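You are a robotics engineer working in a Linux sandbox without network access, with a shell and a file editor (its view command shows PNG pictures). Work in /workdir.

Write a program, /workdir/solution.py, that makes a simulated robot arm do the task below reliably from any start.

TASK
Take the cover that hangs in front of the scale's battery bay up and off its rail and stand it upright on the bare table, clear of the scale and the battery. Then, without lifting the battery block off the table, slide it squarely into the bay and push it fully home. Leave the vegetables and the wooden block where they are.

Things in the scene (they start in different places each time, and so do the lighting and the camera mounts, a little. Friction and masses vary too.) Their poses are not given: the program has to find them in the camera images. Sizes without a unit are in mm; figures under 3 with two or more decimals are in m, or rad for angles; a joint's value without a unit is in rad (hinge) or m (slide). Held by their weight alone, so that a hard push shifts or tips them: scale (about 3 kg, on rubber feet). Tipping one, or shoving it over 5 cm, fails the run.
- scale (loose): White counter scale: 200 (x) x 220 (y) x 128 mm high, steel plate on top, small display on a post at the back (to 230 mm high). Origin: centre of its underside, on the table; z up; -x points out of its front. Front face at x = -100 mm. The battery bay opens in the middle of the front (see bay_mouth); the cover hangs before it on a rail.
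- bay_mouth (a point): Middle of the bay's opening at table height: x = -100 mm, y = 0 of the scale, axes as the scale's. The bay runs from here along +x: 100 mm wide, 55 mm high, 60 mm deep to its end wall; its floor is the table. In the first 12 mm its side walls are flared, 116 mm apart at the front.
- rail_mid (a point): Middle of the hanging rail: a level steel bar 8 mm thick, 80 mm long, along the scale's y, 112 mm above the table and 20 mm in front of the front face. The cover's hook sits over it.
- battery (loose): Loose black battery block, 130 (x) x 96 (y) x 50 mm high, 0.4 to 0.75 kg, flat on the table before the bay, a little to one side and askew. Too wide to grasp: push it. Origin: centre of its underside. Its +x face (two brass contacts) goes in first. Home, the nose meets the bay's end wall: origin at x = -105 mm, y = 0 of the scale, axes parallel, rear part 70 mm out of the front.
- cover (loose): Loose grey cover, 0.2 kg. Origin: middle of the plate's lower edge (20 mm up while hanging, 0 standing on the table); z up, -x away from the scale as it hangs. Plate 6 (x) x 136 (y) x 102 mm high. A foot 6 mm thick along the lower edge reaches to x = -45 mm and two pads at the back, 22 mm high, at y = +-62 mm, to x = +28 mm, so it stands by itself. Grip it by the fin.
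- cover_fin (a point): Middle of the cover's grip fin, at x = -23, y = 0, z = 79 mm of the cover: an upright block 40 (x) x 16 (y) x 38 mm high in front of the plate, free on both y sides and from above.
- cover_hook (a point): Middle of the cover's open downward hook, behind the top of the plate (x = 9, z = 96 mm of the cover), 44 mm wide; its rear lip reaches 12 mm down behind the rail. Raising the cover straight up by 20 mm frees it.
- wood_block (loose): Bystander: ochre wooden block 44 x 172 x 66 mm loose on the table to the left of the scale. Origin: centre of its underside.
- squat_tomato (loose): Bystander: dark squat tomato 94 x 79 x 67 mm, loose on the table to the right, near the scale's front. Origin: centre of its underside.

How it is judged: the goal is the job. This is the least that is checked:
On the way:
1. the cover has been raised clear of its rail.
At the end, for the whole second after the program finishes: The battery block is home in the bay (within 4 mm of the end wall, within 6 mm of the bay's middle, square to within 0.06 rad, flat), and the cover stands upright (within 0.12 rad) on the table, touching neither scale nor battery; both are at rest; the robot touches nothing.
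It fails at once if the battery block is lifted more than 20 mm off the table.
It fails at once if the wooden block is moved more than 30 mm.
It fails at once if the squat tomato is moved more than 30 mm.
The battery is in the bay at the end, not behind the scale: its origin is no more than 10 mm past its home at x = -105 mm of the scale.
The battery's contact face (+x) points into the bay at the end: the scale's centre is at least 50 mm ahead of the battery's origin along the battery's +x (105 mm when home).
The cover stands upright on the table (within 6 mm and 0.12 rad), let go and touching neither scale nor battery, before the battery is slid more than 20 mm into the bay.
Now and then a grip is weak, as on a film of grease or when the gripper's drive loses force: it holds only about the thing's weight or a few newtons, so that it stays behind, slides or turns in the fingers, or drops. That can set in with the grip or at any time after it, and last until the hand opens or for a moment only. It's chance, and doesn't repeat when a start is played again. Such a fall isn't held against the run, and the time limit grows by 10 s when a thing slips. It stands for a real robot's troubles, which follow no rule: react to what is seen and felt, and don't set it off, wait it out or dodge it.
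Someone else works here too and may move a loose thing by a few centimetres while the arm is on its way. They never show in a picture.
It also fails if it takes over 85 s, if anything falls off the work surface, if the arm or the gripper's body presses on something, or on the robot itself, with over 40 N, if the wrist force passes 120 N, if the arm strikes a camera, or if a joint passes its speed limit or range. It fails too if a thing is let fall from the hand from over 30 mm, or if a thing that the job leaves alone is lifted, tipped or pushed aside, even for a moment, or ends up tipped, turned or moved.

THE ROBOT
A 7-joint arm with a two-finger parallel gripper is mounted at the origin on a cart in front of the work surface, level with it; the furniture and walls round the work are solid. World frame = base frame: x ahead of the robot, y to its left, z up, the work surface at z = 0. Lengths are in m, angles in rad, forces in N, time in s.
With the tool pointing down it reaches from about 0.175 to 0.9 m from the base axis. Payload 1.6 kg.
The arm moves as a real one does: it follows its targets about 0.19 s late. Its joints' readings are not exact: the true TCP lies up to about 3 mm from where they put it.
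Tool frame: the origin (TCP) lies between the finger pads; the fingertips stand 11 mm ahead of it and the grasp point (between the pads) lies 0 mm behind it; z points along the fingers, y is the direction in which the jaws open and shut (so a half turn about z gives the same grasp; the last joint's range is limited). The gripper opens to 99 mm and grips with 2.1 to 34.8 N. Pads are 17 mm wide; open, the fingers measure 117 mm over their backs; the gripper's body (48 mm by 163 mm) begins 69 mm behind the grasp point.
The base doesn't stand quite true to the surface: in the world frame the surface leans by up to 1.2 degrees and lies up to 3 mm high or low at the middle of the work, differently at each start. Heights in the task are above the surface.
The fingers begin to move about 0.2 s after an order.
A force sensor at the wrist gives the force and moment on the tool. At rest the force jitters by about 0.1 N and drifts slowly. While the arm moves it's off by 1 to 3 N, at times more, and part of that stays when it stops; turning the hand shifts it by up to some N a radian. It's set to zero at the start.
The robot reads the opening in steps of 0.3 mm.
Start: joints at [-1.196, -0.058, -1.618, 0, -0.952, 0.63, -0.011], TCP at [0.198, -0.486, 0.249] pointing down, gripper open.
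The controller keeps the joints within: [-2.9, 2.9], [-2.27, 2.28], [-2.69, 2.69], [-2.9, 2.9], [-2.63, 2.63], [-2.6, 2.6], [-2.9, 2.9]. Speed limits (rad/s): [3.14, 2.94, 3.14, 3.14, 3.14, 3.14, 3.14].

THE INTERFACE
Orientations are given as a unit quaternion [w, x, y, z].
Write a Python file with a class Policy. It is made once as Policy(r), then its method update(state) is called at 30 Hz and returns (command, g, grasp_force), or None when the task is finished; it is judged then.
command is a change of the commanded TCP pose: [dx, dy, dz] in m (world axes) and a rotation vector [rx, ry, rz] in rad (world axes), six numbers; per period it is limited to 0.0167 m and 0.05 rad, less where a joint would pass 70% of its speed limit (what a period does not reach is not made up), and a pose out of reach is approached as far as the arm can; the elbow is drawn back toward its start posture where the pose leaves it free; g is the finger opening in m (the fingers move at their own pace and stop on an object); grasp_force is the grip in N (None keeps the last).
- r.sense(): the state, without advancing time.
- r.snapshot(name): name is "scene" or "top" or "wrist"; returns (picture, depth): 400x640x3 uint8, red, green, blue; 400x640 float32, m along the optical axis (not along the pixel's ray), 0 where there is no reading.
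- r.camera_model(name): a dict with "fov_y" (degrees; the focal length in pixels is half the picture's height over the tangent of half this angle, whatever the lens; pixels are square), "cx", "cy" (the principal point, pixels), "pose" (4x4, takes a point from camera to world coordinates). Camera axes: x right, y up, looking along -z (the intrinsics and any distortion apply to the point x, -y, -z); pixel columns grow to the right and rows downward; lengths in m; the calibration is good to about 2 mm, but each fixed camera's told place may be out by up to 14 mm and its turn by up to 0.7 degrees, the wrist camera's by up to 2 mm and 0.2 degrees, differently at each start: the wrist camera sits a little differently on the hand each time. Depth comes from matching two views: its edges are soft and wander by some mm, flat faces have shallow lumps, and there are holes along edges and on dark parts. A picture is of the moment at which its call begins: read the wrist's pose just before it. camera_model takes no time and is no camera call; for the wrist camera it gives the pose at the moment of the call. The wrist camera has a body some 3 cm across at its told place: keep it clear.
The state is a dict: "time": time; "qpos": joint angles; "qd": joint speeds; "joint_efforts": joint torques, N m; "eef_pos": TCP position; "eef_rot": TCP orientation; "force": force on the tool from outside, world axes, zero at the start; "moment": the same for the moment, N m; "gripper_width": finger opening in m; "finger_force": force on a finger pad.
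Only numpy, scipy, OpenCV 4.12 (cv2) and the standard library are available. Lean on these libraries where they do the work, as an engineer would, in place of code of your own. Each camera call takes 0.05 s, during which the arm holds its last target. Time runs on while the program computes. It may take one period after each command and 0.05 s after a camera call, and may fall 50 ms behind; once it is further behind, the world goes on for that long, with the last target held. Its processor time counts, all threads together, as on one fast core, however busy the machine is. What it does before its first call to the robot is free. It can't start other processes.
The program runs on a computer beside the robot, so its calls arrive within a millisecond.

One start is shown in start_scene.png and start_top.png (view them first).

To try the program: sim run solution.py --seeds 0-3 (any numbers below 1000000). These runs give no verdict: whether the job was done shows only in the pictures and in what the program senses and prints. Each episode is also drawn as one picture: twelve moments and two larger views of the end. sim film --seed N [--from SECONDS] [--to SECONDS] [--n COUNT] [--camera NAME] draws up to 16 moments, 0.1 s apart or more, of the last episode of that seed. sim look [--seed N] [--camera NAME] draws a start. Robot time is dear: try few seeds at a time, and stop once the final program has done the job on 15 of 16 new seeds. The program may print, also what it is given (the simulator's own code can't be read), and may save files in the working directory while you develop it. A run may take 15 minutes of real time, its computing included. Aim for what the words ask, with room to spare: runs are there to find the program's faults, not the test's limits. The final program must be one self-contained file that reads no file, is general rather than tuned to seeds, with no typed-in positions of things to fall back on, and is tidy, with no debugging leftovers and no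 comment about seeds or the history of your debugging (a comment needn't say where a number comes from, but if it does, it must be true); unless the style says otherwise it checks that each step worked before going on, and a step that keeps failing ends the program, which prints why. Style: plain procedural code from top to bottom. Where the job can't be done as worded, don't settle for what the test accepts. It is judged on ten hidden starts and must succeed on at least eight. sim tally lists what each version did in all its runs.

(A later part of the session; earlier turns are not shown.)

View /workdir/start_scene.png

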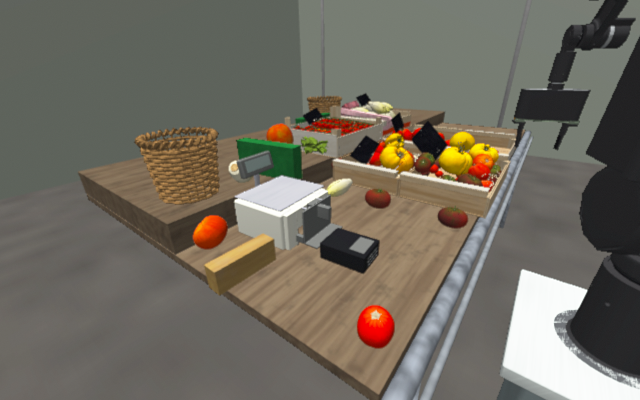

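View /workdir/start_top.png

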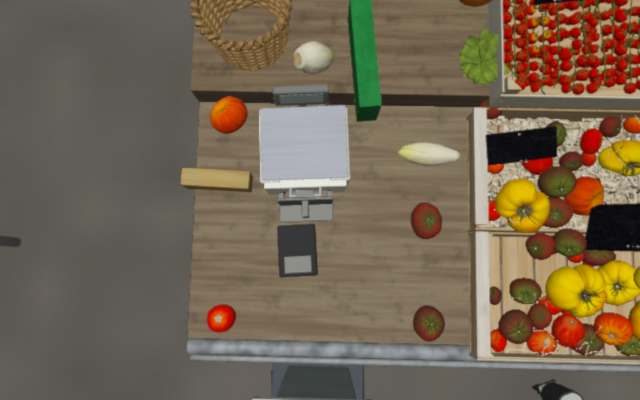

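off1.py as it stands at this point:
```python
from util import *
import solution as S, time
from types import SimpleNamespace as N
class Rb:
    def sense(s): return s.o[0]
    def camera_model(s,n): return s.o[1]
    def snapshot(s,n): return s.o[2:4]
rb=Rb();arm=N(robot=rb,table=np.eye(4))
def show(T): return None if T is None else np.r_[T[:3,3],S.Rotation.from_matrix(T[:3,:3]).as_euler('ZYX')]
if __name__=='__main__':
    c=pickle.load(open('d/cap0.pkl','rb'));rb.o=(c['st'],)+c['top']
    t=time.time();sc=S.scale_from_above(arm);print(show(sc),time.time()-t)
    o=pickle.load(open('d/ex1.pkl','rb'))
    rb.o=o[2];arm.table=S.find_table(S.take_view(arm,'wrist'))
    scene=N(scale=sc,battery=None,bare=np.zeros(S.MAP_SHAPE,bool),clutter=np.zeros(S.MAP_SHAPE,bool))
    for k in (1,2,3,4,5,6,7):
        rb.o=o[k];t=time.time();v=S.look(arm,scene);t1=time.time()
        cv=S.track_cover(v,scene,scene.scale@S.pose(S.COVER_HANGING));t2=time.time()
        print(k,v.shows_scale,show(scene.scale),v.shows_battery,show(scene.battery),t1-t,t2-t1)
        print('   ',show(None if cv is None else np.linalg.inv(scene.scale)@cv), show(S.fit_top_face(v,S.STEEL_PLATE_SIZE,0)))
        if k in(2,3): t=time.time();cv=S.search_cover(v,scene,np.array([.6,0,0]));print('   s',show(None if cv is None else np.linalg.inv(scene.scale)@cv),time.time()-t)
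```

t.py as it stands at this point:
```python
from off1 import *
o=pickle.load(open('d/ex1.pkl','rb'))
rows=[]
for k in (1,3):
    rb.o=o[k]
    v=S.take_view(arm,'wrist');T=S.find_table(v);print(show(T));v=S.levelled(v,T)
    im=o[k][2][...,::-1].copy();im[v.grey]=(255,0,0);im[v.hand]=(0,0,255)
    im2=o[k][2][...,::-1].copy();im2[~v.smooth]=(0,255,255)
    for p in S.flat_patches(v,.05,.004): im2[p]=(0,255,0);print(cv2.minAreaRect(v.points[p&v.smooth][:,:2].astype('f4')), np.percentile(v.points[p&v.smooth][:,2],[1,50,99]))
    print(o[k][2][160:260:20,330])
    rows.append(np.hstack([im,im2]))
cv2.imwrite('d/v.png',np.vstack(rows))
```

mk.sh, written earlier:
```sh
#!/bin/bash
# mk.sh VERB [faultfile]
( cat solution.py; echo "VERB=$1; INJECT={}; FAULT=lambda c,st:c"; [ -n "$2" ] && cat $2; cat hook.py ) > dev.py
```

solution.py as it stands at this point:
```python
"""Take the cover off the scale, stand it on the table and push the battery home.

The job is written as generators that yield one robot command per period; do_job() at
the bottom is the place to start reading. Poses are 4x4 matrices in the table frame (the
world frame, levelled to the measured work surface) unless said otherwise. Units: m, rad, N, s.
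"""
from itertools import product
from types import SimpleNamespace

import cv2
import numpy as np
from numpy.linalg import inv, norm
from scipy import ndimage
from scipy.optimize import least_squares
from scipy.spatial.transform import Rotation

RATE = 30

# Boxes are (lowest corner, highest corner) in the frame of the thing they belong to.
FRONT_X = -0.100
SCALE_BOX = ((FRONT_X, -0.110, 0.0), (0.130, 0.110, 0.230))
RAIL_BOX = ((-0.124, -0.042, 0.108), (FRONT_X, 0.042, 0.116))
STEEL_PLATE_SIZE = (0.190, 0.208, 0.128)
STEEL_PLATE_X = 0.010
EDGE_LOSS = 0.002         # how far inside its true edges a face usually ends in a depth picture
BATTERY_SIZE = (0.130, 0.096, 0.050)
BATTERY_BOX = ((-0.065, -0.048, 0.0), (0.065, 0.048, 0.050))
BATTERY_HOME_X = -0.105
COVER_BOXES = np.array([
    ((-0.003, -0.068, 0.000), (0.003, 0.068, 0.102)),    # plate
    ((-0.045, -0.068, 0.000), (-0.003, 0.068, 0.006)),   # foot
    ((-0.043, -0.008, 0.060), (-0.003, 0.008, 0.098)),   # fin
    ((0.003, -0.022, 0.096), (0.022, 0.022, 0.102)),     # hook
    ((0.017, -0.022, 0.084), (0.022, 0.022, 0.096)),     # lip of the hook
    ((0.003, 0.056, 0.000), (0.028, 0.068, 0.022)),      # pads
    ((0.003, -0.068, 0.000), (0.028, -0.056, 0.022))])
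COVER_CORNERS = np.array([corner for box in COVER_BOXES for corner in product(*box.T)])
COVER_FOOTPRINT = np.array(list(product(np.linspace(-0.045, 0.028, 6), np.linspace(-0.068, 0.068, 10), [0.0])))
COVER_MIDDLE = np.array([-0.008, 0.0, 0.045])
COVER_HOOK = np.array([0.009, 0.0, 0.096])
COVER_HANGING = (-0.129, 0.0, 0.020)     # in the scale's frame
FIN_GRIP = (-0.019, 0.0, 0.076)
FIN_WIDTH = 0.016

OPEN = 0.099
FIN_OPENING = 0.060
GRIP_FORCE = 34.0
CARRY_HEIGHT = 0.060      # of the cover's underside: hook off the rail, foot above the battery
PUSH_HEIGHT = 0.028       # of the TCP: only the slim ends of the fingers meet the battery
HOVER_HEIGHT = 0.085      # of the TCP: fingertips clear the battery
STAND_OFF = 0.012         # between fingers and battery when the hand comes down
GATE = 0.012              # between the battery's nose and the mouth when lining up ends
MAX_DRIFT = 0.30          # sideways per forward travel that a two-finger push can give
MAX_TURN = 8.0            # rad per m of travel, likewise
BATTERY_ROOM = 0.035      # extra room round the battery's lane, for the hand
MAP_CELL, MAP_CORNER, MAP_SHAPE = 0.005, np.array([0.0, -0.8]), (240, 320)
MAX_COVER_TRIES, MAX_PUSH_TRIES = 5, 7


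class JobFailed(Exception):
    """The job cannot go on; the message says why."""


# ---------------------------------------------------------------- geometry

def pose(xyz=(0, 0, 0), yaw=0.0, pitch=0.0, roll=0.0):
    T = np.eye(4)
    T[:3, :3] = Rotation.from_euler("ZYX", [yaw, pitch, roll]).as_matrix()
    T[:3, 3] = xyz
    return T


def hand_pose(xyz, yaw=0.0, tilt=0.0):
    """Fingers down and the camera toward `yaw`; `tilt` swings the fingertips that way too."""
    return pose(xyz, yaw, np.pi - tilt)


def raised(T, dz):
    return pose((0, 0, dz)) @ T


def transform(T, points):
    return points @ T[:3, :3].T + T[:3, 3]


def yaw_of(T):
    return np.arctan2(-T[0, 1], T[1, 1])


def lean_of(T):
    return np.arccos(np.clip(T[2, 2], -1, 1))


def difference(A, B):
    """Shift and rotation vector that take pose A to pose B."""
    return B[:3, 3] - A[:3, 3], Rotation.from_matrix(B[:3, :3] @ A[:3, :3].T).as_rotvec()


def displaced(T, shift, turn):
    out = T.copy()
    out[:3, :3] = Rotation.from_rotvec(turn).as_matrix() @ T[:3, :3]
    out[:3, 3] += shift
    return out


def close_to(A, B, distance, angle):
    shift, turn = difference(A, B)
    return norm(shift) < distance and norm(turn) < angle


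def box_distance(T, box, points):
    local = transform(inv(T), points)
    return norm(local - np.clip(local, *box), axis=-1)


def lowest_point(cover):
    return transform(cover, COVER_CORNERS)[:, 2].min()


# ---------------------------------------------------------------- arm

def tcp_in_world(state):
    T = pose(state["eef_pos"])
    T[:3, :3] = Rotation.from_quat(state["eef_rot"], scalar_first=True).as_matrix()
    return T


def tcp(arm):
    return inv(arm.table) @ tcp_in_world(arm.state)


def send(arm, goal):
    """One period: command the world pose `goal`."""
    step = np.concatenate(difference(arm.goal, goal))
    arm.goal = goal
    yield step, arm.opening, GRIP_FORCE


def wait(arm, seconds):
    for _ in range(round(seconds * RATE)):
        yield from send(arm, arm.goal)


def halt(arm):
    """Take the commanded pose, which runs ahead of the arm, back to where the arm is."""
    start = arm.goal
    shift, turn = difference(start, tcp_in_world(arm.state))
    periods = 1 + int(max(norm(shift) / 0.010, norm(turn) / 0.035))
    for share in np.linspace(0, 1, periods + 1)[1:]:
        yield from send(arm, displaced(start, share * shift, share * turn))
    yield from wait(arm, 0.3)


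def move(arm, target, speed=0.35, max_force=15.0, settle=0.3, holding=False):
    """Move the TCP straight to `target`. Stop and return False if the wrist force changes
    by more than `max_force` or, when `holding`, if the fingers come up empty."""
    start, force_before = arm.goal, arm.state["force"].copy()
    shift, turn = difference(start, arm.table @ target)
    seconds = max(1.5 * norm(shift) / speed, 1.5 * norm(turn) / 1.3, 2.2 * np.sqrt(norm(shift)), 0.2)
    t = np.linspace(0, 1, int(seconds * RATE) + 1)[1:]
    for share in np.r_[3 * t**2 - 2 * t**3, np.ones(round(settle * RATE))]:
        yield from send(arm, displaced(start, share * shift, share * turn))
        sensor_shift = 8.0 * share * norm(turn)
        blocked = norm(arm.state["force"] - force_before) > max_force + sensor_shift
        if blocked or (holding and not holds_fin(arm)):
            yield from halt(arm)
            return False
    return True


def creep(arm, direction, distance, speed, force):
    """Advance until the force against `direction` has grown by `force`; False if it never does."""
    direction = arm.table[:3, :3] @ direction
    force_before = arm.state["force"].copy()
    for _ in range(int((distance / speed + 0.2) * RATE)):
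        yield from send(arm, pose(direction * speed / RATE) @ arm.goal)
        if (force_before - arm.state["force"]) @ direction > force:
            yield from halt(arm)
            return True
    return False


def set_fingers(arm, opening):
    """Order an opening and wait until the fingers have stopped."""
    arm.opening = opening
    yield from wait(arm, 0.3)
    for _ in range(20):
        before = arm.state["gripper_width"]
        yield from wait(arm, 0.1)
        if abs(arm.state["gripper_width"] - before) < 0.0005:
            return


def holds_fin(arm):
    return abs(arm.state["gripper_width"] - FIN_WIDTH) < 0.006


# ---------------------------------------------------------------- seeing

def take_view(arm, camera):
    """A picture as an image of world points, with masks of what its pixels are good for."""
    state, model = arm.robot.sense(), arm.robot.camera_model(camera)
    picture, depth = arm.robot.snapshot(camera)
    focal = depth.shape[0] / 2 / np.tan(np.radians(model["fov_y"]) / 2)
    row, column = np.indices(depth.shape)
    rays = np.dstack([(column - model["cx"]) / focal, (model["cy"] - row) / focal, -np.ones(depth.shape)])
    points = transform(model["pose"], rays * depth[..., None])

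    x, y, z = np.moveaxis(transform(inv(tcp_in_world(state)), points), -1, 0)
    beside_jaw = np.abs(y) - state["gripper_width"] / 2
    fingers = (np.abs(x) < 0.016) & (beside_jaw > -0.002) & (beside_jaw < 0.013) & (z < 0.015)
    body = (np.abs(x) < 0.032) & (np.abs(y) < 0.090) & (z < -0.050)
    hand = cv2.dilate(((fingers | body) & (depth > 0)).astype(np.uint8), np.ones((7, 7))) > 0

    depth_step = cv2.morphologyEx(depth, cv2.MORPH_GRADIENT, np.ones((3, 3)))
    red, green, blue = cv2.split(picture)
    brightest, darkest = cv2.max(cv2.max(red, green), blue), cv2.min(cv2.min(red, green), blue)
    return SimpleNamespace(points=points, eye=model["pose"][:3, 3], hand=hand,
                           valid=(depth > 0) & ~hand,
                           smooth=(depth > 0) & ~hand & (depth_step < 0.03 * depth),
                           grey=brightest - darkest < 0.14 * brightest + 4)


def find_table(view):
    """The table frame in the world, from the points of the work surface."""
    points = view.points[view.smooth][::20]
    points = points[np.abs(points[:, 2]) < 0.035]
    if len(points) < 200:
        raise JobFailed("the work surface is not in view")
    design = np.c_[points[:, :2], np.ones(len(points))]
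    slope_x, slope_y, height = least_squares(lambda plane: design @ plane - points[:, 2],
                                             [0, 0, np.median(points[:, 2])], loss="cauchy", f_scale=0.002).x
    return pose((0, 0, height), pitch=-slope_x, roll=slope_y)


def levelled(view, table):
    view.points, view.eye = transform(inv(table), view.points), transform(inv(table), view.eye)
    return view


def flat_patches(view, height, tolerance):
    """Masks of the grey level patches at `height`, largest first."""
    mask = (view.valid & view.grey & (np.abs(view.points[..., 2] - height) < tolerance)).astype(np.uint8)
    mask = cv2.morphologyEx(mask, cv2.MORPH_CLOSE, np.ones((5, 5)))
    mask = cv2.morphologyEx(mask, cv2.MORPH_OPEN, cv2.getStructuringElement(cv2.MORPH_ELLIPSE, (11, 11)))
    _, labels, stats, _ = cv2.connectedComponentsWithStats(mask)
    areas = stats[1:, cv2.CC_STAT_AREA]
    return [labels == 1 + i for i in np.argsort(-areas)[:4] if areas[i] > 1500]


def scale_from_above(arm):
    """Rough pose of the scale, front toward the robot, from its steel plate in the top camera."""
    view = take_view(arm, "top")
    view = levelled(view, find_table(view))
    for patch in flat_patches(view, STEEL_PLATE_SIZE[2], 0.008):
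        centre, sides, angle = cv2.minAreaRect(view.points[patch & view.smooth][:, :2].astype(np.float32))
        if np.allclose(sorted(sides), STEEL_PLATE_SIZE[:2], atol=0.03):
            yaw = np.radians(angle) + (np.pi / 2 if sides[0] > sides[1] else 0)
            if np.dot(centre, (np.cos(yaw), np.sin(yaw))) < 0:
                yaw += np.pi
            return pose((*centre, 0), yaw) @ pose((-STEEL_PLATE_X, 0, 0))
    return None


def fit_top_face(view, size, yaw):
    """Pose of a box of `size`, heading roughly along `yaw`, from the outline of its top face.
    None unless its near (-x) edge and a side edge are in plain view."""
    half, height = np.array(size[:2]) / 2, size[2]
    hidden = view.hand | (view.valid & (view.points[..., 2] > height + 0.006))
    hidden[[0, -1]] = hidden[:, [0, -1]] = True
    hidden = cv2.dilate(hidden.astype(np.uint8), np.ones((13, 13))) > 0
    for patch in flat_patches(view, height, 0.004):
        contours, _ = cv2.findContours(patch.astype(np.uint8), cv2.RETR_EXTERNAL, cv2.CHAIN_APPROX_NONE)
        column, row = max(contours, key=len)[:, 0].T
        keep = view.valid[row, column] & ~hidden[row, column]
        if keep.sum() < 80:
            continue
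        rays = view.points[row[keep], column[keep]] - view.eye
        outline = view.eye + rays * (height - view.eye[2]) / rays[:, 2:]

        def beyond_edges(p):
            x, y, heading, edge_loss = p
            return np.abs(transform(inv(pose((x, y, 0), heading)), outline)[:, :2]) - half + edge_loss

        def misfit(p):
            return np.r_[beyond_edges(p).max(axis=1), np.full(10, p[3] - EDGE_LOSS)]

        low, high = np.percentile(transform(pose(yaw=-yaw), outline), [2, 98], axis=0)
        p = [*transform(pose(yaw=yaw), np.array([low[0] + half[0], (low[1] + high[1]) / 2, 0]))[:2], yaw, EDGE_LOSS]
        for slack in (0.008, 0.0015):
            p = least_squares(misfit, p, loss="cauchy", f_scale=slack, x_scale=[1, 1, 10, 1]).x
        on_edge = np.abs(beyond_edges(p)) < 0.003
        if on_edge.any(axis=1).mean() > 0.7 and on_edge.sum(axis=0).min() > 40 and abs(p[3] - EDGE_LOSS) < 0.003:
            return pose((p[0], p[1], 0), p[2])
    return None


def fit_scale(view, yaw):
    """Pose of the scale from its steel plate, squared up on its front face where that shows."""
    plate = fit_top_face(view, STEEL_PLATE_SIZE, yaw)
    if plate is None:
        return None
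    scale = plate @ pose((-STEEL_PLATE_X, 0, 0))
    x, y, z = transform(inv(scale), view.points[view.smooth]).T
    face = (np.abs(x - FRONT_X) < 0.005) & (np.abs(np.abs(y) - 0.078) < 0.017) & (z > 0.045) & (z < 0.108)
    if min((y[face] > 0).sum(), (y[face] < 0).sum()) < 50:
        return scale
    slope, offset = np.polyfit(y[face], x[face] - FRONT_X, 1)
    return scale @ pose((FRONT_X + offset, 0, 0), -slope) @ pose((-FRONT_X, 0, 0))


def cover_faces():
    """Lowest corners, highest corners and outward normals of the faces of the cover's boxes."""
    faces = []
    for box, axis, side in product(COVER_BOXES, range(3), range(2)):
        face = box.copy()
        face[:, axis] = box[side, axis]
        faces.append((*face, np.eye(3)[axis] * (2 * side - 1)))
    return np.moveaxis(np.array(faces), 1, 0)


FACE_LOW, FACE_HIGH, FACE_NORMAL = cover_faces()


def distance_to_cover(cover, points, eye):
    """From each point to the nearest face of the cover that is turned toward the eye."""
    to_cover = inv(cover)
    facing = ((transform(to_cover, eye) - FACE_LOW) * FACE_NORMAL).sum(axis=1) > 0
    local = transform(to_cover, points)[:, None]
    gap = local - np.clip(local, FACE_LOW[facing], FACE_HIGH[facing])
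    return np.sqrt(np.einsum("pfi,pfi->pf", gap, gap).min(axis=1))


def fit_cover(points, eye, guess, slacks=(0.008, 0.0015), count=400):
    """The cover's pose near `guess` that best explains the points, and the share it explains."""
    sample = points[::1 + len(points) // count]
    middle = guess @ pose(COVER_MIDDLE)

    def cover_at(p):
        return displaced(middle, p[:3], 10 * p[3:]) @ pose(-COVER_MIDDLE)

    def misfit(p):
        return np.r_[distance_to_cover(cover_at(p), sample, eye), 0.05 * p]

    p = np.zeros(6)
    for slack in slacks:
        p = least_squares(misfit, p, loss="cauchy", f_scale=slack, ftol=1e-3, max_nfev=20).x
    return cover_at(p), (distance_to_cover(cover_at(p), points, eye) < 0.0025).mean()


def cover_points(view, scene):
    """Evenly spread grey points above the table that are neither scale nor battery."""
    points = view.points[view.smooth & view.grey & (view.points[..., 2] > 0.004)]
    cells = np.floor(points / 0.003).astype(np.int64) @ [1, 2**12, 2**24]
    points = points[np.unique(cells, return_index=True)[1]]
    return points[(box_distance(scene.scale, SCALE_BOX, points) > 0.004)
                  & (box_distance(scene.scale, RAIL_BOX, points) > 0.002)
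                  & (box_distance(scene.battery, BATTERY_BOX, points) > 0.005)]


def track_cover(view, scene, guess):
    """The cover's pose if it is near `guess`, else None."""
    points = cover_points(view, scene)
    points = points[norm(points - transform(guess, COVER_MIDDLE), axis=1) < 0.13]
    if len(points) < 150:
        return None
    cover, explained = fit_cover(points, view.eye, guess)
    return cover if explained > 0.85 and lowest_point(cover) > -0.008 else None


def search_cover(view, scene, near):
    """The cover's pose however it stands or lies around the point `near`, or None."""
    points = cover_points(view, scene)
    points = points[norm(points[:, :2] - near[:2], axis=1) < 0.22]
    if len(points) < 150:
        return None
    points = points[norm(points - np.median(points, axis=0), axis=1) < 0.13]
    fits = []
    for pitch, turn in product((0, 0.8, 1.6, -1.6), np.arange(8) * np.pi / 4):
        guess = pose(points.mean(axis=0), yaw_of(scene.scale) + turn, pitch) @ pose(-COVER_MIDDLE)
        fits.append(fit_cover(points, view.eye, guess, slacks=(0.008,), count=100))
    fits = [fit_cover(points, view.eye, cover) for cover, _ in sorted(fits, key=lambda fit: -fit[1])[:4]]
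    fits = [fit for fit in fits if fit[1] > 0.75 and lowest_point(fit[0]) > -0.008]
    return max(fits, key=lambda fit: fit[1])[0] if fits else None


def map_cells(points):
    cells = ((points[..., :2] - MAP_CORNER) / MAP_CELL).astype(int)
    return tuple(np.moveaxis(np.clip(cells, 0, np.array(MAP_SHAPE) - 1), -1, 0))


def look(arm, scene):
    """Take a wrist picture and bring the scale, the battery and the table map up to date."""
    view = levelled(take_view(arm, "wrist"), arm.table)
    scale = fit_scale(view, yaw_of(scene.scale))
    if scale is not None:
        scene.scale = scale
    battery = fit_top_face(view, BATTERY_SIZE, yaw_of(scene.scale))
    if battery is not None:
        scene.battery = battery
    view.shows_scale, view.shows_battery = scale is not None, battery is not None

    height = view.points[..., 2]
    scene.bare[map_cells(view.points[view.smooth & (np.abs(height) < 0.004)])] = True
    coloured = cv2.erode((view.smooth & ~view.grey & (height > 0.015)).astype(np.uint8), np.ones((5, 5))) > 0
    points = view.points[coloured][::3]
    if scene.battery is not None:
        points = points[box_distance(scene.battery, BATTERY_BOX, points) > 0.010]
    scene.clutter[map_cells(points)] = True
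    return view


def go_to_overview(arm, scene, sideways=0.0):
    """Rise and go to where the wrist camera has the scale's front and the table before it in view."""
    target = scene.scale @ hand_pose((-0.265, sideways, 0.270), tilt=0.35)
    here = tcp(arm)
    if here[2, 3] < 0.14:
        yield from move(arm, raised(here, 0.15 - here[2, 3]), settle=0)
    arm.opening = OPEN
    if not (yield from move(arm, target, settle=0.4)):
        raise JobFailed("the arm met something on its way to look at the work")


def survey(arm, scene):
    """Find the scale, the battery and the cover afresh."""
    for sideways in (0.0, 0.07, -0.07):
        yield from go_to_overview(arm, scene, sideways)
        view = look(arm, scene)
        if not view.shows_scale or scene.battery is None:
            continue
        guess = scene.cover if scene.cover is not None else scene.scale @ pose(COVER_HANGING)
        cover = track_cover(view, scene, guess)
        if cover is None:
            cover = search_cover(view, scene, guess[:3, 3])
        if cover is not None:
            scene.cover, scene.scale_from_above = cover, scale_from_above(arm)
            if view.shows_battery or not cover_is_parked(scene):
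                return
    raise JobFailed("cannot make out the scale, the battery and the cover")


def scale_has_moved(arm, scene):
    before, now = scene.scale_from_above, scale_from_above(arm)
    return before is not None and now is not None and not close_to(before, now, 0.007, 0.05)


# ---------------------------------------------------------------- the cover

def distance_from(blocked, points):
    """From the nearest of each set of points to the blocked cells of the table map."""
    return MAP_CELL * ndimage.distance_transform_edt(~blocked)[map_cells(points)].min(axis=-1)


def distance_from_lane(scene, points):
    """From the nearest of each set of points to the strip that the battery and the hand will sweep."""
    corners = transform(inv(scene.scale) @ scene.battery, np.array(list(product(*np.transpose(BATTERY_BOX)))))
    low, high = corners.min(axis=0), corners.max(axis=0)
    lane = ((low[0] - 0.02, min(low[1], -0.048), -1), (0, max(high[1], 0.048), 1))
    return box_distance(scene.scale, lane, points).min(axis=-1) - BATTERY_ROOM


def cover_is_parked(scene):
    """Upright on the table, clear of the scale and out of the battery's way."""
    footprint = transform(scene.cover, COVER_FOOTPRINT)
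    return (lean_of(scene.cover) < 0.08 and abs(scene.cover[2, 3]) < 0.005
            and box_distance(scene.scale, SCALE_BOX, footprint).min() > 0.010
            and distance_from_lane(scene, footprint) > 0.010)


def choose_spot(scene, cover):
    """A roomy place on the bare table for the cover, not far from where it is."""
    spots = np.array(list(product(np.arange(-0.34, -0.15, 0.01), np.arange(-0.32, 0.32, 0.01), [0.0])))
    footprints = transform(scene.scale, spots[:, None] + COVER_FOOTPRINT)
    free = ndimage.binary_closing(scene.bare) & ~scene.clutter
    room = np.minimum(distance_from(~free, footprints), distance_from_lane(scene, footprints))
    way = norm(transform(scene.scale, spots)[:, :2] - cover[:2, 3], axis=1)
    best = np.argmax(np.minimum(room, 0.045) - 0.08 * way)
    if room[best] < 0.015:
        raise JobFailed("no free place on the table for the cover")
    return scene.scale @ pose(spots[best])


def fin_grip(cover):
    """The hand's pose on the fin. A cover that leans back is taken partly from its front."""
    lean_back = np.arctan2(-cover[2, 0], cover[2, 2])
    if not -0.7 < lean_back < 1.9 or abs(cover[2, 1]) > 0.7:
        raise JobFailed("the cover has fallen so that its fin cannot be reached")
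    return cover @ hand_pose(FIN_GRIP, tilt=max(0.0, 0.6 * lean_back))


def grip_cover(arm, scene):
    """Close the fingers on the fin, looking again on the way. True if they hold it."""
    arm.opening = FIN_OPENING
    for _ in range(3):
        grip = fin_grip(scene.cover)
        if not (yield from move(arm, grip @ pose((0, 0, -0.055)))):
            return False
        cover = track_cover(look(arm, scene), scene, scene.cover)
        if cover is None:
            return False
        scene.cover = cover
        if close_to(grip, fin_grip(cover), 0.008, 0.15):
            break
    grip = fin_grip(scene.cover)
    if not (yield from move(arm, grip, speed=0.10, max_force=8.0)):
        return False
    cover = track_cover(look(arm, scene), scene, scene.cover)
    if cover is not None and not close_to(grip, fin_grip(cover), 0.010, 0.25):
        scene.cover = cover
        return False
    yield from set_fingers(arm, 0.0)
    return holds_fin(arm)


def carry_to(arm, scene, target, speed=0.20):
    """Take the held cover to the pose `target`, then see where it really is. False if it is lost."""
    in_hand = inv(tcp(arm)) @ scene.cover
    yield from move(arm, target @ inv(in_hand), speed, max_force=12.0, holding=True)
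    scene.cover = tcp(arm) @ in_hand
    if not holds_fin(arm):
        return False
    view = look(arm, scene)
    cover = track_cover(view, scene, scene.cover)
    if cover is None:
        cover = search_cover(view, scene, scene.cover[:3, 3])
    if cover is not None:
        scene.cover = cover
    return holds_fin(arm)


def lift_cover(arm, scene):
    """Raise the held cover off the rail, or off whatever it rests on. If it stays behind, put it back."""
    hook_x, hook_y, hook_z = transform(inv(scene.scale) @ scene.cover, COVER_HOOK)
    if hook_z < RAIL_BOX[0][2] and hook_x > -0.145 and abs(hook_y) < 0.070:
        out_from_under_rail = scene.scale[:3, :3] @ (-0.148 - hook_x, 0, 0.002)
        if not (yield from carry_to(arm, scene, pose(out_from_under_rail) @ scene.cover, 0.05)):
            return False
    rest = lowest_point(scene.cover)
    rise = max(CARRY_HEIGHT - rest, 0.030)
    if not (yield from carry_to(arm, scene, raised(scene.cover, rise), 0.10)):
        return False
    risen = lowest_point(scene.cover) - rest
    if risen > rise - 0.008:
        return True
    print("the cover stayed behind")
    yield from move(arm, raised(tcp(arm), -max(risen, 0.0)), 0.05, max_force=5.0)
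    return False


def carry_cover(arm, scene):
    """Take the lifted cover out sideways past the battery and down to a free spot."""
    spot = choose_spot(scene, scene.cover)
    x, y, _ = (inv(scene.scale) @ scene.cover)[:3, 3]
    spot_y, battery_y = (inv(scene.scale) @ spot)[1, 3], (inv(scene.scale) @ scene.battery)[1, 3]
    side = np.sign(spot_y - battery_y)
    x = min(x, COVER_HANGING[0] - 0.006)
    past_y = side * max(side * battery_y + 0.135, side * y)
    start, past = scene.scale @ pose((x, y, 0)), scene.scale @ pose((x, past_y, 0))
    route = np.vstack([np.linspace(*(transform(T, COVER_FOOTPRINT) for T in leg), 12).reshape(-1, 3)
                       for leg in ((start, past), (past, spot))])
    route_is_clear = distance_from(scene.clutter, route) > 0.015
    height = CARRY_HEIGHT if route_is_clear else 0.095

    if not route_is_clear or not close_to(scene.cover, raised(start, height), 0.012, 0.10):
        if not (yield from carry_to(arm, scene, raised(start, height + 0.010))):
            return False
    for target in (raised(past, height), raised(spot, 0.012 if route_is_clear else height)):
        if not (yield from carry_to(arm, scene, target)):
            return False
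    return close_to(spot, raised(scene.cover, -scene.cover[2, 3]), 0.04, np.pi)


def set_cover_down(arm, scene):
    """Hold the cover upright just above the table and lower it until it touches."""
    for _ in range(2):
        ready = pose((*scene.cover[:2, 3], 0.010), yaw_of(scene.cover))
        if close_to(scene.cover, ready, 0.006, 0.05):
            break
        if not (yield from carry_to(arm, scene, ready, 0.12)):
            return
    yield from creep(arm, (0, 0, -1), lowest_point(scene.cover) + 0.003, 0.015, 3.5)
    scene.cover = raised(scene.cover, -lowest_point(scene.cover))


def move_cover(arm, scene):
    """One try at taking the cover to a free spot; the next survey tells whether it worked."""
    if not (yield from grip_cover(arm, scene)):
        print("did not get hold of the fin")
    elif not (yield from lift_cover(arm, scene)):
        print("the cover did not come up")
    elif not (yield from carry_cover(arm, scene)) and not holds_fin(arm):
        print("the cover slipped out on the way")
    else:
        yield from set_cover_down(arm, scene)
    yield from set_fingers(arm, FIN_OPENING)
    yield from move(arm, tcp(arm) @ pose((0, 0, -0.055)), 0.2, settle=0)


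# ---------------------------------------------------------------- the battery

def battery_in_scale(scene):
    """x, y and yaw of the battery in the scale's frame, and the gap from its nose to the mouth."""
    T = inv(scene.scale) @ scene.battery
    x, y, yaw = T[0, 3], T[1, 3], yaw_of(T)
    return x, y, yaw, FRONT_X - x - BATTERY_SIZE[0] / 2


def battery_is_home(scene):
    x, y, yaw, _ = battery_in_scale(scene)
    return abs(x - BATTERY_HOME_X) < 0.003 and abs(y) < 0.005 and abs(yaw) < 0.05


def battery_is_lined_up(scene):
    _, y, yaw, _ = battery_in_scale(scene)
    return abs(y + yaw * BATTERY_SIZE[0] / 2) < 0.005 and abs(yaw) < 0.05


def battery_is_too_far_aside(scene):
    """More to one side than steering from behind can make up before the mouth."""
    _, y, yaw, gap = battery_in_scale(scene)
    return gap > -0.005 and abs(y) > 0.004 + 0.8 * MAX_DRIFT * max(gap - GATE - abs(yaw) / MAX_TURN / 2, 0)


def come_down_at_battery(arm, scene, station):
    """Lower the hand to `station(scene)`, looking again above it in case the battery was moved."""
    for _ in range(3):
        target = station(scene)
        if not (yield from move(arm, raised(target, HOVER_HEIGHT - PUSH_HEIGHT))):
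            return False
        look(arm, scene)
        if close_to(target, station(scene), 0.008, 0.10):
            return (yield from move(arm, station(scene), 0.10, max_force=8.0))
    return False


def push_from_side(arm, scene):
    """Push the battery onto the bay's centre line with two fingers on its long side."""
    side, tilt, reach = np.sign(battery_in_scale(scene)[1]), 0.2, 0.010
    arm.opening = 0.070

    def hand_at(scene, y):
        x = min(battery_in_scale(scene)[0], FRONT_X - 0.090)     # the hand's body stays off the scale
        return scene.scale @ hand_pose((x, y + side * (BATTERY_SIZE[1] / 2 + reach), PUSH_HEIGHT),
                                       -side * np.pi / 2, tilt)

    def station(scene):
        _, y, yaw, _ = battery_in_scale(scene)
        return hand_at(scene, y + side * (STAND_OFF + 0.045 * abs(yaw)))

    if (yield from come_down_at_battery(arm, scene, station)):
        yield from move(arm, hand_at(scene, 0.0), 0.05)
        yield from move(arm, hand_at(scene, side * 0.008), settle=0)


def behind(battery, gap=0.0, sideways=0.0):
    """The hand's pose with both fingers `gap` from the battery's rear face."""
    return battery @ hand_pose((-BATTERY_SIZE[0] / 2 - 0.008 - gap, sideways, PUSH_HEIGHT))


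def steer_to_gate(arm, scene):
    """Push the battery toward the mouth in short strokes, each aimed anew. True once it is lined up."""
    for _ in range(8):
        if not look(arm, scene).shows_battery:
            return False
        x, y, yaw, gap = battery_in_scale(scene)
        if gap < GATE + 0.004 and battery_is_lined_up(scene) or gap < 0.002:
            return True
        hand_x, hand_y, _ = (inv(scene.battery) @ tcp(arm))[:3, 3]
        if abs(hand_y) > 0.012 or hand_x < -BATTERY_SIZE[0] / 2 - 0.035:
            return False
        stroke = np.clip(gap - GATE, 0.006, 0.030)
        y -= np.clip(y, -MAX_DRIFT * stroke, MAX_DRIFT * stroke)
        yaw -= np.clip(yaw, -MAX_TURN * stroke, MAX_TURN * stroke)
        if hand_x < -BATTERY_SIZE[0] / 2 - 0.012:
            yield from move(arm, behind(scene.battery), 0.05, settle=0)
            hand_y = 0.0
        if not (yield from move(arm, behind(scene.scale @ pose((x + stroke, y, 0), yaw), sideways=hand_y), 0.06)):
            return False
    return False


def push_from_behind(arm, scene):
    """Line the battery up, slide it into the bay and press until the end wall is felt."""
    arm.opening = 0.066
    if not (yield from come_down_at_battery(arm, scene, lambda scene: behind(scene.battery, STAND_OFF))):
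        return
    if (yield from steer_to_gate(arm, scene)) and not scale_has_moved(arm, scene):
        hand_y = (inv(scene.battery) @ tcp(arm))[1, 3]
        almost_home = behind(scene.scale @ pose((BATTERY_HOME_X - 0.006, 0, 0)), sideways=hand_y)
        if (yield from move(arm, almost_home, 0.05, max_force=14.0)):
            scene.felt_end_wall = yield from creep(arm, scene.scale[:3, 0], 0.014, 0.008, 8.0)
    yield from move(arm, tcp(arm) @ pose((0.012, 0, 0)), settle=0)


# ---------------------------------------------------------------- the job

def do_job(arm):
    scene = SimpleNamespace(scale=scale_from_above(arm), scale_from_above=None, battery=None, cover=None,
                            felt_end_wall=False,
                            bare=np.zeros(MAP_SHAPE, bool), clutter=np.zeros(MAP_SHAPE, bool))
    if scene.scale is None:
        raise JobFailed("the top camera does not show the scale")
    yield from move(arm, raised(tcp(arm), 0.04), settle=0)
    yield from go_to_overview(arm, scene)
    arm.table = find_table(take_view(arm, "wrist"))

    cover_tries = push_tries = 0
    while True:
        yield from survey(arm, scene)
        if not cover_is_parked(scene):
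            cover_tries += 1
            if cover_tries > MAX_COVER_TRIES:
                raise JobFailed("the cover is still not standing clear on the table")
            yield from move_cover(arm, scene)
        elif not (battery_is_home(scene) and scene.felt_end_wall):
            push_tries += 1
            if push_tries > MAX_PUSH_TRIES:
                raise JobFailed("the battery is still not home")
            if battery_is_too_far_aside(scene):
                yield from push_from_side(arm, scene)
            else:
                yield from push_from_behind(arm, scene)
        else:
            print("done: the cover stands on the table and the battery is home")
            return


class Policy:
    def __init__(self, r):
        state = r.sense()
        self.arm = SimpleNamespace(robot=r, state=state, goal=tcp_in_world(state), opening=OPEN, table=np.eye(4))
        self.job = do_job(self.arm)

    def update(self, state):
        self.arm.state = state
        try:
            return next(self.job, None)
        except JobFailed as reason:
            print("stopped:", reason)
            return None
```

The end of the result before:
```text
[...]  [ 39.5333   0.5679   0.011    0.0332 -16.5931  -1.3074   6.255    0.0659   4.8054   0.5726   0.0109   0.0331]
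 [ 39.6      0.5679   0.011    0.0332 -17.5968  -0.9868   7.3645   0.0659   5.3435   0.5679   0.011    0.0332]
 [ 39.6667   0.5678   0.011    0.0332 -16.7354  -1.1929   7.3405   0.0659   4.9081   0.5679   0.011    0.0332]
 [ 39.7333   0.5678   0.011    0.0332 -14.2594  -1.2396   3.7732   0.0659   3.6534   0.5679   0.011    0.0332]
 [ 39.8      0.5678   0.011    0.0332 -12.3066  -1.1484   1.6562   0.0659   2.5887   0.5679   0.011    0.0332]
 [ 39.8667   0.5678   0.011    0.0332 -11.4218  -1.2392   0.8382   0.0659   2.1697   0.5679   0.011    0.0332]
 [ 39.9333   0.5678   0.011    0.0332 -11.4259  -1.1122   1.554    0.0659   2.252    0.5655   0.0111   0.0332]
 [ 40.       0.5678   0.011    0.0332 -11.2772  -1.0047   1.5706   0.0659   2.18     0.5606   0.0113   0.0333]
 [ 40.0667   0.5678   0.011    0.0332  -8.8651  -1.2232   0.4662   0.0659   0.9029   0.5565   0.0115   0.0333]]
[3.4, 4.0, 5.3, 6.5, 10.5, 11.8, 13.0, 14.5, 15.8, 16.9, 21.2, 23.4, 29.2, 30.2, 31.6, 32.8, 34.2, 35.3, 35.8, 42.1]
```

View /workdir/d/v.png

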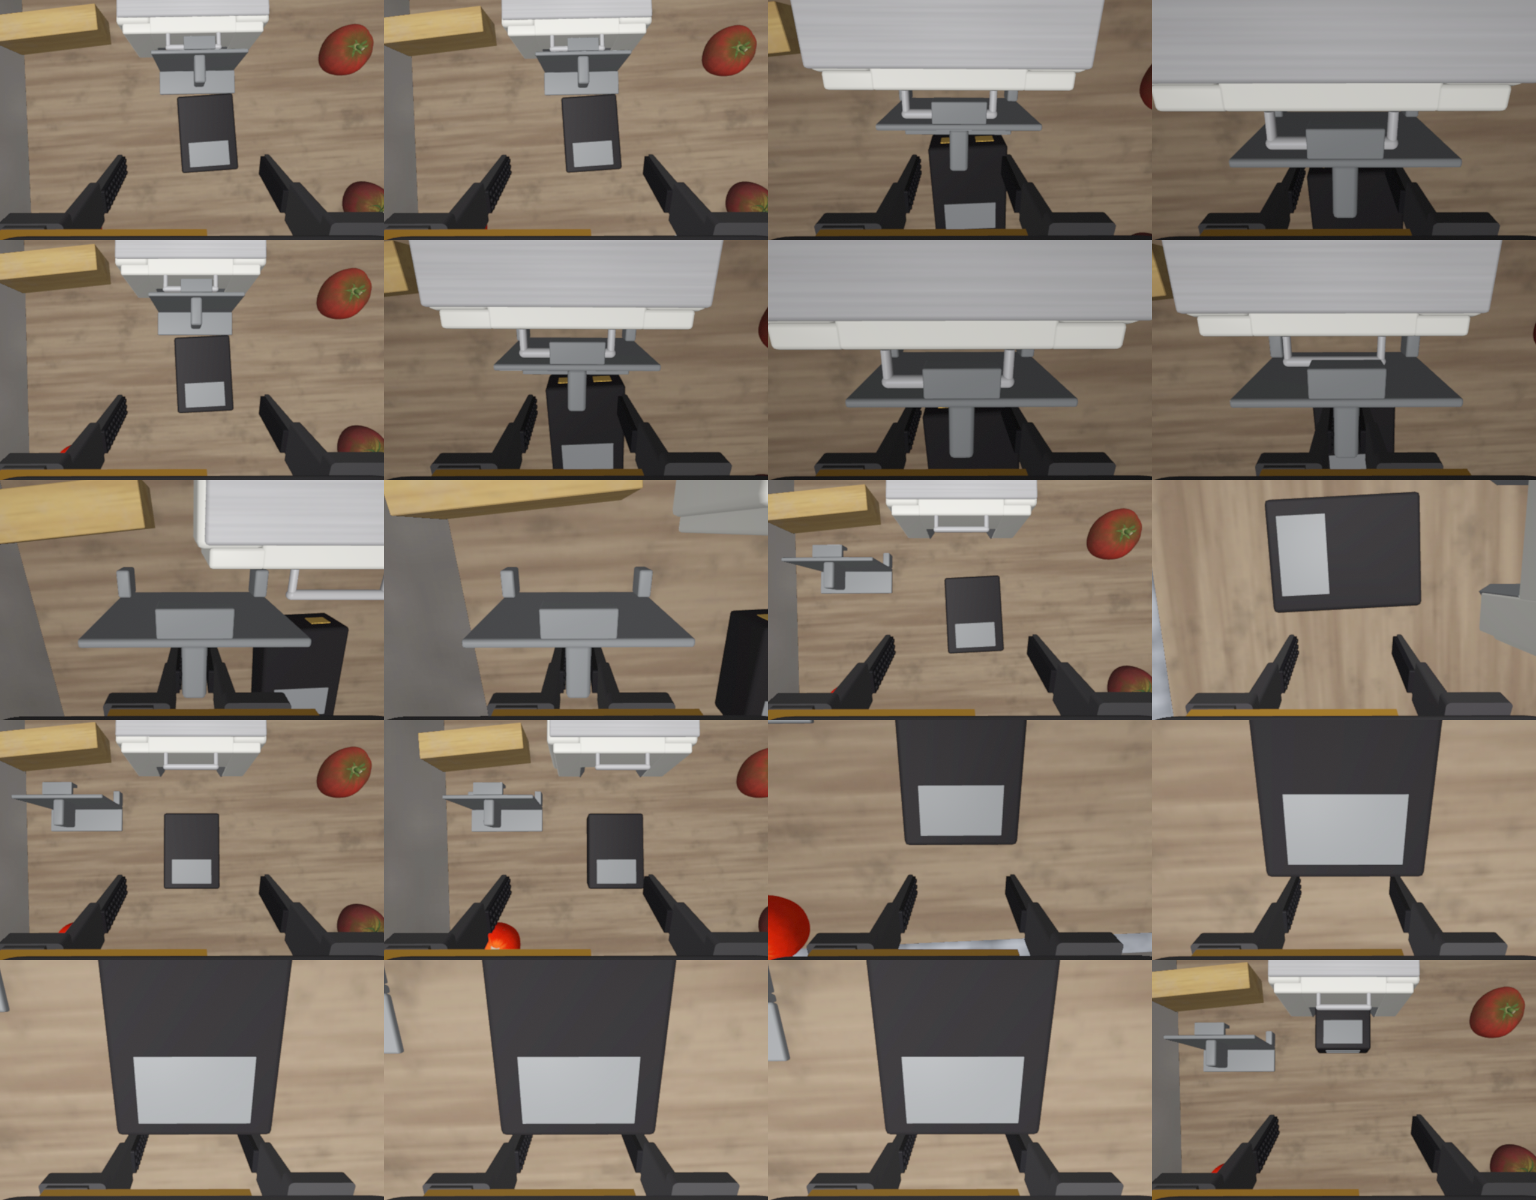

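```bash
cd /workdir; python3 - <<'E'
s=open('solution.py').read()
s=s.replace("""        rays = view.points[row[keep], column[keep]] - view.eye
        outline = view.eye + rays * (height - view.eye[2]) / rays[:, 2:]
""","""        outline = view.points[row[keep], column[keep]]
""")
s=s.replace("EDGE_LOSS = 0.002 ","EDGE_LOSS = 0.0015").replace("STEEL_PLATE_X = 0.010","STEEL_PLATE_X = 0.011")
s=s.replace("hand_pose((-0.265, sideways, 0.270), tilt=0.35)","hand_pose((-0.250, sideways, 0.275), tilt=0.42)")
s=s.replace("""        if gap < GATE + 0.004 and battery_is_lined_up(scene) or gap < 0.002:
            return True
""","""        if gap < ENTERED or (gap < GATE + 0.008 and battery_is_lined_up(scene)):
            return True
""")
s=s.replace("if abs(hand_y) > 0.012 or hand_x < -BATTERY_SIZE[0] / 2 - 0.035:","if battery_is_too_far_aside(scene) or abs(hand_y) > 0.012 or hand_x < -BATTERY_SIZE[0] / 2 - 0.035:")
s=s.replace("return gap > -0.005 and","return gap > ENTERED and")
s=s.replace("MAX_DRIFT = 0.30","ENTERED = -0.005          # the same gap once the flared walls guide the nose\nMAX_DRIFT = 0.30")
s=s.replace("scene.felt_end_wall = yield from creep","scene.wall_touches += yield from creep").replace("felt_end_wall=False","wall_touches=0")
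s=s.replace("and scene.felt_end_wall)","and scene.wall_touches)").replace("if push_tries > MAX_PUSH_TRIES:","if push_tries > MAX_PUSH_TRIES or scene.wall_touches > 2:")
open('solution.py','w').write(s)
E
cat > t.py <<'E'
from off1 import *
V,T=pickle.load(open('d/run_0.5094.pkl','rb'))
W=[v for v in V if v[4]=='wrist'];arm.table=W[-1][5]
sc=S.pose((.7446,.002,0),-.045)
for w in W:
    rb.o=w;v=S.levelled(S.take_view(arm,'wrist'),arm.table)
    f=lambda T:None if T is None else show(np.linalg.inv(sc)@T)[[0,1,3]]
    print('%.1f'%w[0]['time'],f(S.fit_top_face(v,S.STEEL_PLATE_SIZE,-.045)),f(S.fit_scale(v,-.045)),[f(S.fit_top_face(v,S.BATTERY_SIZE,y)) for y in (-.045,.45,-.6)])
E
python3 t.py; ./mk.sh 0; sim run dev.py --seeds 1-4
```

```text
3.4 None None [array([-0.2433, -0.022 ,  0.0449]), array([-0.2433, -0.022 ,  0.0449]), array([-0.2433, -0.022 ,  0.0449])]
4.0 [ 0.0126 -0.0001  0.0014] [ 0.0001 -0.0003 -0.0001] [array([-0.2434, -0.0221,  0.0462]), array([-0.2434, -0.0221,  0.0462]), array([-0.2434, -0.0221,  0.0462])]
5.3 [ 0.0135 -0.0007 -0.0005] [ 0.0025 -0.0007 -0.0005] [array([-0.242 , -0.0227,  0.044 ]), array([-0.242 , -0.0227,  0.044 ]), array([-0.242 , -0.0227,  0.044 ])]
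6.5 None None [None, None, None]
10.5 [ 0.0126 -0.0001 -0.0022] [-0.      0.0001 -0.0001] [array([-0.2433, -0.0222,  0.0513]), array([-0.2433, -0.0222,  0.0513]), array([-0.2433, -0.0222,  0.0513])]
11.8 [ 0.0137 -0.0008 -0.0013] [ 0.0027 -0.0008 -0.0013] [array([-0.2418, -0.0226,  0.0465]), array([-0.2418, -0.0226,  0.0465]), array([-0.2418, -0.0226,  0.0465])]
13.0 None None [None, None, None]
14.5 [ 0.0136 -0.0006  0.0018] [ 0.0026 -0.0006  0.0018] [None, None, None]
15.8 [ 0.0137  0.0014 -0.0021] [ 0.0027  0.0014 -0.0021] [array([-0.2407, -0.0211,  0.0472]), array([-0.2407, -0.0211,  0.0472]), None]
16.9 None None [None, None, None]
21.2 [ 0.0126 -0.0006 -0.0009] [-0.     -0.0004  0.0004] [array([-0.2433, -0.0221,  0.046 ]), array([-0.2433, -0.0221,  0.046 ]), array([-0.2433, -0.0221,  0.046 ])]
23.4 None None [array([-0.2432, -0.0233,  0.0499]), array([-0.2432, -0.0233,  0.0499]), array([-0.2432, -0.0233,  0.0499])]
29.2 None None [array([-0.2415, -0.0012,  0.0009]), array([-0.2415, -0.0012,  0.0009]), array([-0.2415, -0.0012,  0.0009])]
30.2 [ 0.0135  0.0009 -0.0007] [0.0006 0.0011 0.0005] [array([-0.2411, -0.0007, -0.0025]), array([-0.2411, -0.0007, -0.0025]), array([-0.2411, -0.0007, -0.0025])]
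31.6 None None [array([-0.2409, -0.0002,  0.0016]), array([-0.2409, -0.0002,  0.0016]), array([-0.2409, -0.0002,  0.0016])]
32.8 None None [array([-0.2409, -0.0001,  0.0018]), array([-0.2409, -0.0001,  0.0018]), array([-0.2409, -0.0001,  0.0018])]
34.2 None None [array([-0.2114,  0.0006,  0.0021]), array([-0.2114,  0.0006,  0.0021]), array([-0.2114,  0.0006,  0.0021])]
35.3 None None [array([-0.1821,  0.0009, -0.0019]), array([-0.1821,  0.0009, -0.0019]), array([-0.1821,  0.0009, -0.0019])]
35.8 None None [array([-0.1761,  0.0009,  0.0006]), array([-0.1761,  0.0009,  0.0006]), array([-0.1761,  0.0009,  0.0006])]
42.1 [ 0.0121  0.0004 -0.0004] [-0.0002  0.0003 -0.0014] [array([-0.1068,  0.0008, -0.0095]), array([-0.1068,  0.0008, -0.0095]), array([-0.1068,  0.0008, -0.0095])]
seed 1: ran (36.12 s)
  peaks (forces smoothed over 0.04 s; joint_speed as a share of its limit): {'wrist_N': 12.93, 'joint_speed': 0.51}
  printed:
    key 0.5219
      4.0 SURVEY scale [760.4 33.7 0.0 | 0.139 0.000 0.000] bat [-244.9 -42.2 0.0 | 0.015 0.000 0.000] cover [-128.6 -2.7 20.7 | 0.002 -0.004 0.002]
     11.7   creep True [  0.0361   0.9713 -11.267 ] of 0.015308714542783267
     14.6 SURVEY scale [760.1 33.8 0.0 | 0.139 0.000 0.000] bat [-244.8 -42.6 0.0 | 0.020 0.000 0.000] cover [-158.8 199.2 -0.1 | 0.001 0.004 0.001]
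     23.1 SURVEY scale [760.1 33.5 0.0 | 0.140 0.000 0.000] bat [-244.2 0.3 0.0 | -0.000 0.000 0.000] cover [-159.3 199.4 -0.1 | 0.003 0.010 0.001]
     32.5   creep True [6.6402 0.8916 0.1304] of 0.014
     34.7 SURVEY scale [760.2 33.3 0.0 | 0.136 0.000 0.000] bat [-106.6 -2.2 0.0 | 0.001 0.000 0.000] cover [-159.5 198.9 -0.0 | 0.006 0.005 0.000]
    done: the cover stands on the table and the battery is home
seed 2: ran (37.43 s)
  peaks (forces smoothed over 0.04 s; joint_speed as a share of its limit): {'wrist_N': 13.66, 'joint_speed': 0.58}
  printed:
    key 0.4870
      4.0 SURVEY scale [767.2 18.5 0.0 | 0.107 0.000 0.000] bat [-246.7 35.1 0.0 | 0.175 0.000 0.000] cover [-129.1 1.5 19.9 | -0.004 0.006 0.000]
     12.1   creep True [ -0.5556   0.4765 -12.3319] of 0.01515293036606281
     15.1 SURVEY scale [767.2 17.9 0.0 | 0.105 0.000 0.000] bat [-246.7 35.4 0.0 | 0.179 0.000 0.000] cover [-208.8 228.6 -0.2 | 0.008 0.007 0.000]
     23.7 SURVEY scale [767.2 18.2 0.0 | 0.105 0.000 0.000] bat [-256.4 -2.4 0.0 | -0.009 0.000 0.000] cover [-209.9 228.1 -0.3 | -0.002 0.012 -0.001]
     33.8   creep True [7.7181 0.7655 0.1671] of 0.014
     36.0 SURVEY scale [767.2 18.1 0.0 | 0.106 0.000 0.000] bat [-106.3 -1.2 0.0 | -0.010 0.000 0.000] cover [-209.5 228.9 -0.2 | 0.009 0.007 0.001]
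    done: the cover stands on the table and the battery is home
seed 3: ran (47.42 s, 0.15 s of it while the program computed)
  peaks (forces smoothed over 0.04 s; joint_speed as a share of its limit): {'wrist_N': 39.77, 'joint_speed': 0.5}
  printed:
    key 0.4782
      4.0   cover [-129.2 5.4 20.7 | 0.002 0.001 -0.001] guess [-129.0 -0.0 20.0 | -0.000 0.000 0.000]
      4.0 SURVEY scale [750.4 -3.6 0.0 | -0.090 0.000 0.000] bat [-244.4 14.6 0.0 | 0.062 0.000 0.000] cover [-129.2 5.4 20.7 | 0.002 0.001 -0.001]
      9.8   move stopped [592.4 -23.4 176.9 | 3.061 -0.014 3.137] target [589.9 -110.0 171.5 | 3.057 0.000 -3.142] [-4.9269 -1.6733  0.4   ]
     10.7   move stopped [584.4 -40.6 177.7 | 3.057 0.003 3.136] target [477.3 -191.0 171.9 | 3.026 0.014 -3.127] [ 3.8728  0.8732 -0.6064]
     12.0   move stopped [587.5 -39.1 124.7 | 3.057 0.011 -3.134] target [584.5 -39.0 86.6 | 3.057 0.003 -3.126] [1.7008 0.6214 1.114 ]
     12.0   cover [-141.9 -3.8 47.0 | -0.124 0.077 0.025] guess [-134.2 -5.3 48.2 | -0.131 -0.008 0.008]
     12.6   move stopped [587.7 -38.9 123.9 | 3.057 0.017 -3.134] target [581.7 -36.9 86.6 | 3.057 0.088 -3.112] [1.3728 0.0564 2.9709]
     12.6   cover [-146.7 -4.5 46.2 | -0.154 0.129 0.009] guess [-141.7 -4.0 46.3 | -0.123 0.070 0.024]
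     13.2   creep True [-0.6222 -0.4055 -0.1404] of 0.04498318872197429
     15.6   cover [-131.5 -22.3 29.3 | 0.031 0.003 0.449] guess [-145.0 -5.1 4.2 | -0.149 0.129 0.009]
     15.6 SURVEY scale [739.3 -23.7 0.0 | 0.070 0.000 0.000] bat [-227.5 71.4 0.0 | -0.087 0.000 0.000] cover [-131.5 -22.3 29.3 | 0.031 0.003 0.449]
     19.8   move stopped [593.0 -89.9 131.7 | -3.045 -0.001 2.692] target [593.9 -90.0 158.0 | -3.046 0.001 2.693] [-0.998   0.0731 -6.6768]
    the cover stayed behind
     21.1 < lift_cover False w 0.015861
    the cover did not come up
     23.8   cover [-131.1 -23.9 28.7 | 0.023 0.004 0.440] guess [-132.3 -24.1 61.3 | 0.037 0.028 0.421]
     23.8 SURVEY scale [737.0 -24.4 0.0 | 0.068 0.000 0.000] bat [-225.3 71.8 0.0 | -0.089 0.000 0.000] cover [-131.1 -23.9 28.7 | 0.023 0.004 0.440]
     27.9   move stopped [590.6 -91.5 131.4 | -3.057 0.001 2.693] target [591.9 -91.5 158.3 | -3.058 0.004 2.693] [-0.357  -0.313  -7.9551]
    the cover stayed behind
     28.7   move stopped [593.4 -91.6 128.7 | -3.059 0.009 2.695] target [590.6 -91.5 97.9 | -3.057 0.001 2.693] [0.4919 0.559  4.179 ]
     28.7 < lift_cover False w 0.015861
    the cover did not come up
     31.1   cover [-131.9 -21.9 29.3 | -0.008 0.008 0.452] guess [-133.3 -24.7 61.1 | 0.018 0.024 0.424]
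     31.1 SURVEY scale [736.3 -24.8 0.0 | 0.072 0.000 0.000] bat [-224.1 72.7 0.0 | -0.094 0.000 0.000] cover [-131.9 -21.9 29.3 | -0.008 0.008 0.452]
     35.4   move stopped [588.2 -91.1 130.9 | -3.082 -0.002 2.688] target [589.8 -90.7 158.3 | -3.083 0.002 2.687] [-0.5522 -0.7953 -8.958 ]
    the cover stayed behind
     36.1   move stopped [590.9 -90.7 128.6 | -3.083 0.006 2.689] target [588.2 -91.1 97.8 | -3.082 -0.002 2.688] [-0.4773  1.4343  5.0979]
     36.1 < lift_cover False w 0.015861
    the cover did not come up
     38.6   cover [-129.8 -20.6 29.1 | 0.006 0.010 0.451] guess [-134.2 -23.4 60.9 | -0.012 0.024 0.429]
     38.6 SURVEY scale [735.4 -25.2 0.0 | 0.076 0.000 0.000] bat [-223.1 73.9 0.0 | -0.097 0.000 0.000] cover [-129.8 -20.6 29.1 | 0.006 0.010 0.451]
     42.8   move stopped [590.2 -91.4 130.8 | -3.059 -0.001 2.690] target [591.9 -91.0 158.4 | -3.060 0.003 2.689] [-0.7271 -0.8388 -9.7644]
    the cover stayed behind
     43.5   move stopped [592.5 -91.0 128.5 | -3.060 0.006 2.690] target [590.2 -91.4 97.5 | -3.059 -0.001 2.690] [-0.9469  0.7965  4.8934]
     43.5 < lift_cover False w 0.015861
    the cover did not come up
     46.0   cover [-129.9 -21.3 28.8 | 0.007 0.006 0.444] guess [-132.4 -22.7 60.9 | 0.004 0.019 0.429]
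     46.0 SURVEY scale [735.1 -25.3 0.0 | 0.081 0.000 0.000] bat [-222.2 75.0 0.0 | -0.103 0.000 0.000] cover [-129.9 -21.3 28.8 | 0.007 0.006 0.444]
    stopped: the cover is still not standing clear on the table
seed 4: ran (28.02 s)
  peaks (forces smoothed over 0.04 s; joint_speed as a share of its limit): {'wrist_N': 12.54, 'joint_speed': 0.39}
  printed:
    key 0.5186
      4.1   cover [-128.3 -7.2 20.5 | 0.002 -0.006 0.001] guess [-129.0 0.0 20.0 | -0.000 0.000 0.000]
      4.1 SURVEY scale [754.7 30.9 0.0 | 0.057 0.000 0.000] bat [-248.3 -4.3 0.0 | -0.131 0.000 0.000] cover [-128.3 -7.2 20.5 | 0.002 -0.006 0.001]
     11.9   creep True [ -0.3953   0.6792 -13.5424] of 0.016311901677777962
     14.9 SURVEY scale [754.5 30.3 0.0 | 0.058 0.000 0.000] bat [-247.8 -3.8 0.0 | -0.128 0.000 0.000] cover [-170.0 199.2 -0.1 | -0.000 0.004 0.002]
     24.4   creep True [5.1326 0.3024 0.1649] of 0.014
     26.6 SURVEY scale [754.8 30.3 0.0 | 0.058 0.000 0.000] bat [-107.0 -1.1 0.0 | 0.011 0.000 0.000] cover [-170.2 199.0 -0.0 | 0.008 0.002 0.003]
    done: the cover stands on the table and the battery is home
seed 1 drawn, picture: /workdir/pics/film_7_1.png
seed 2 drawn, picture: /workdir/pics/film_7_2.png
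seed 3 drawn, picture: /workdir/pics/film_7_3.png
seed 4 drawn, picture: /workdir/pics/film_7_4.png
4 run
```

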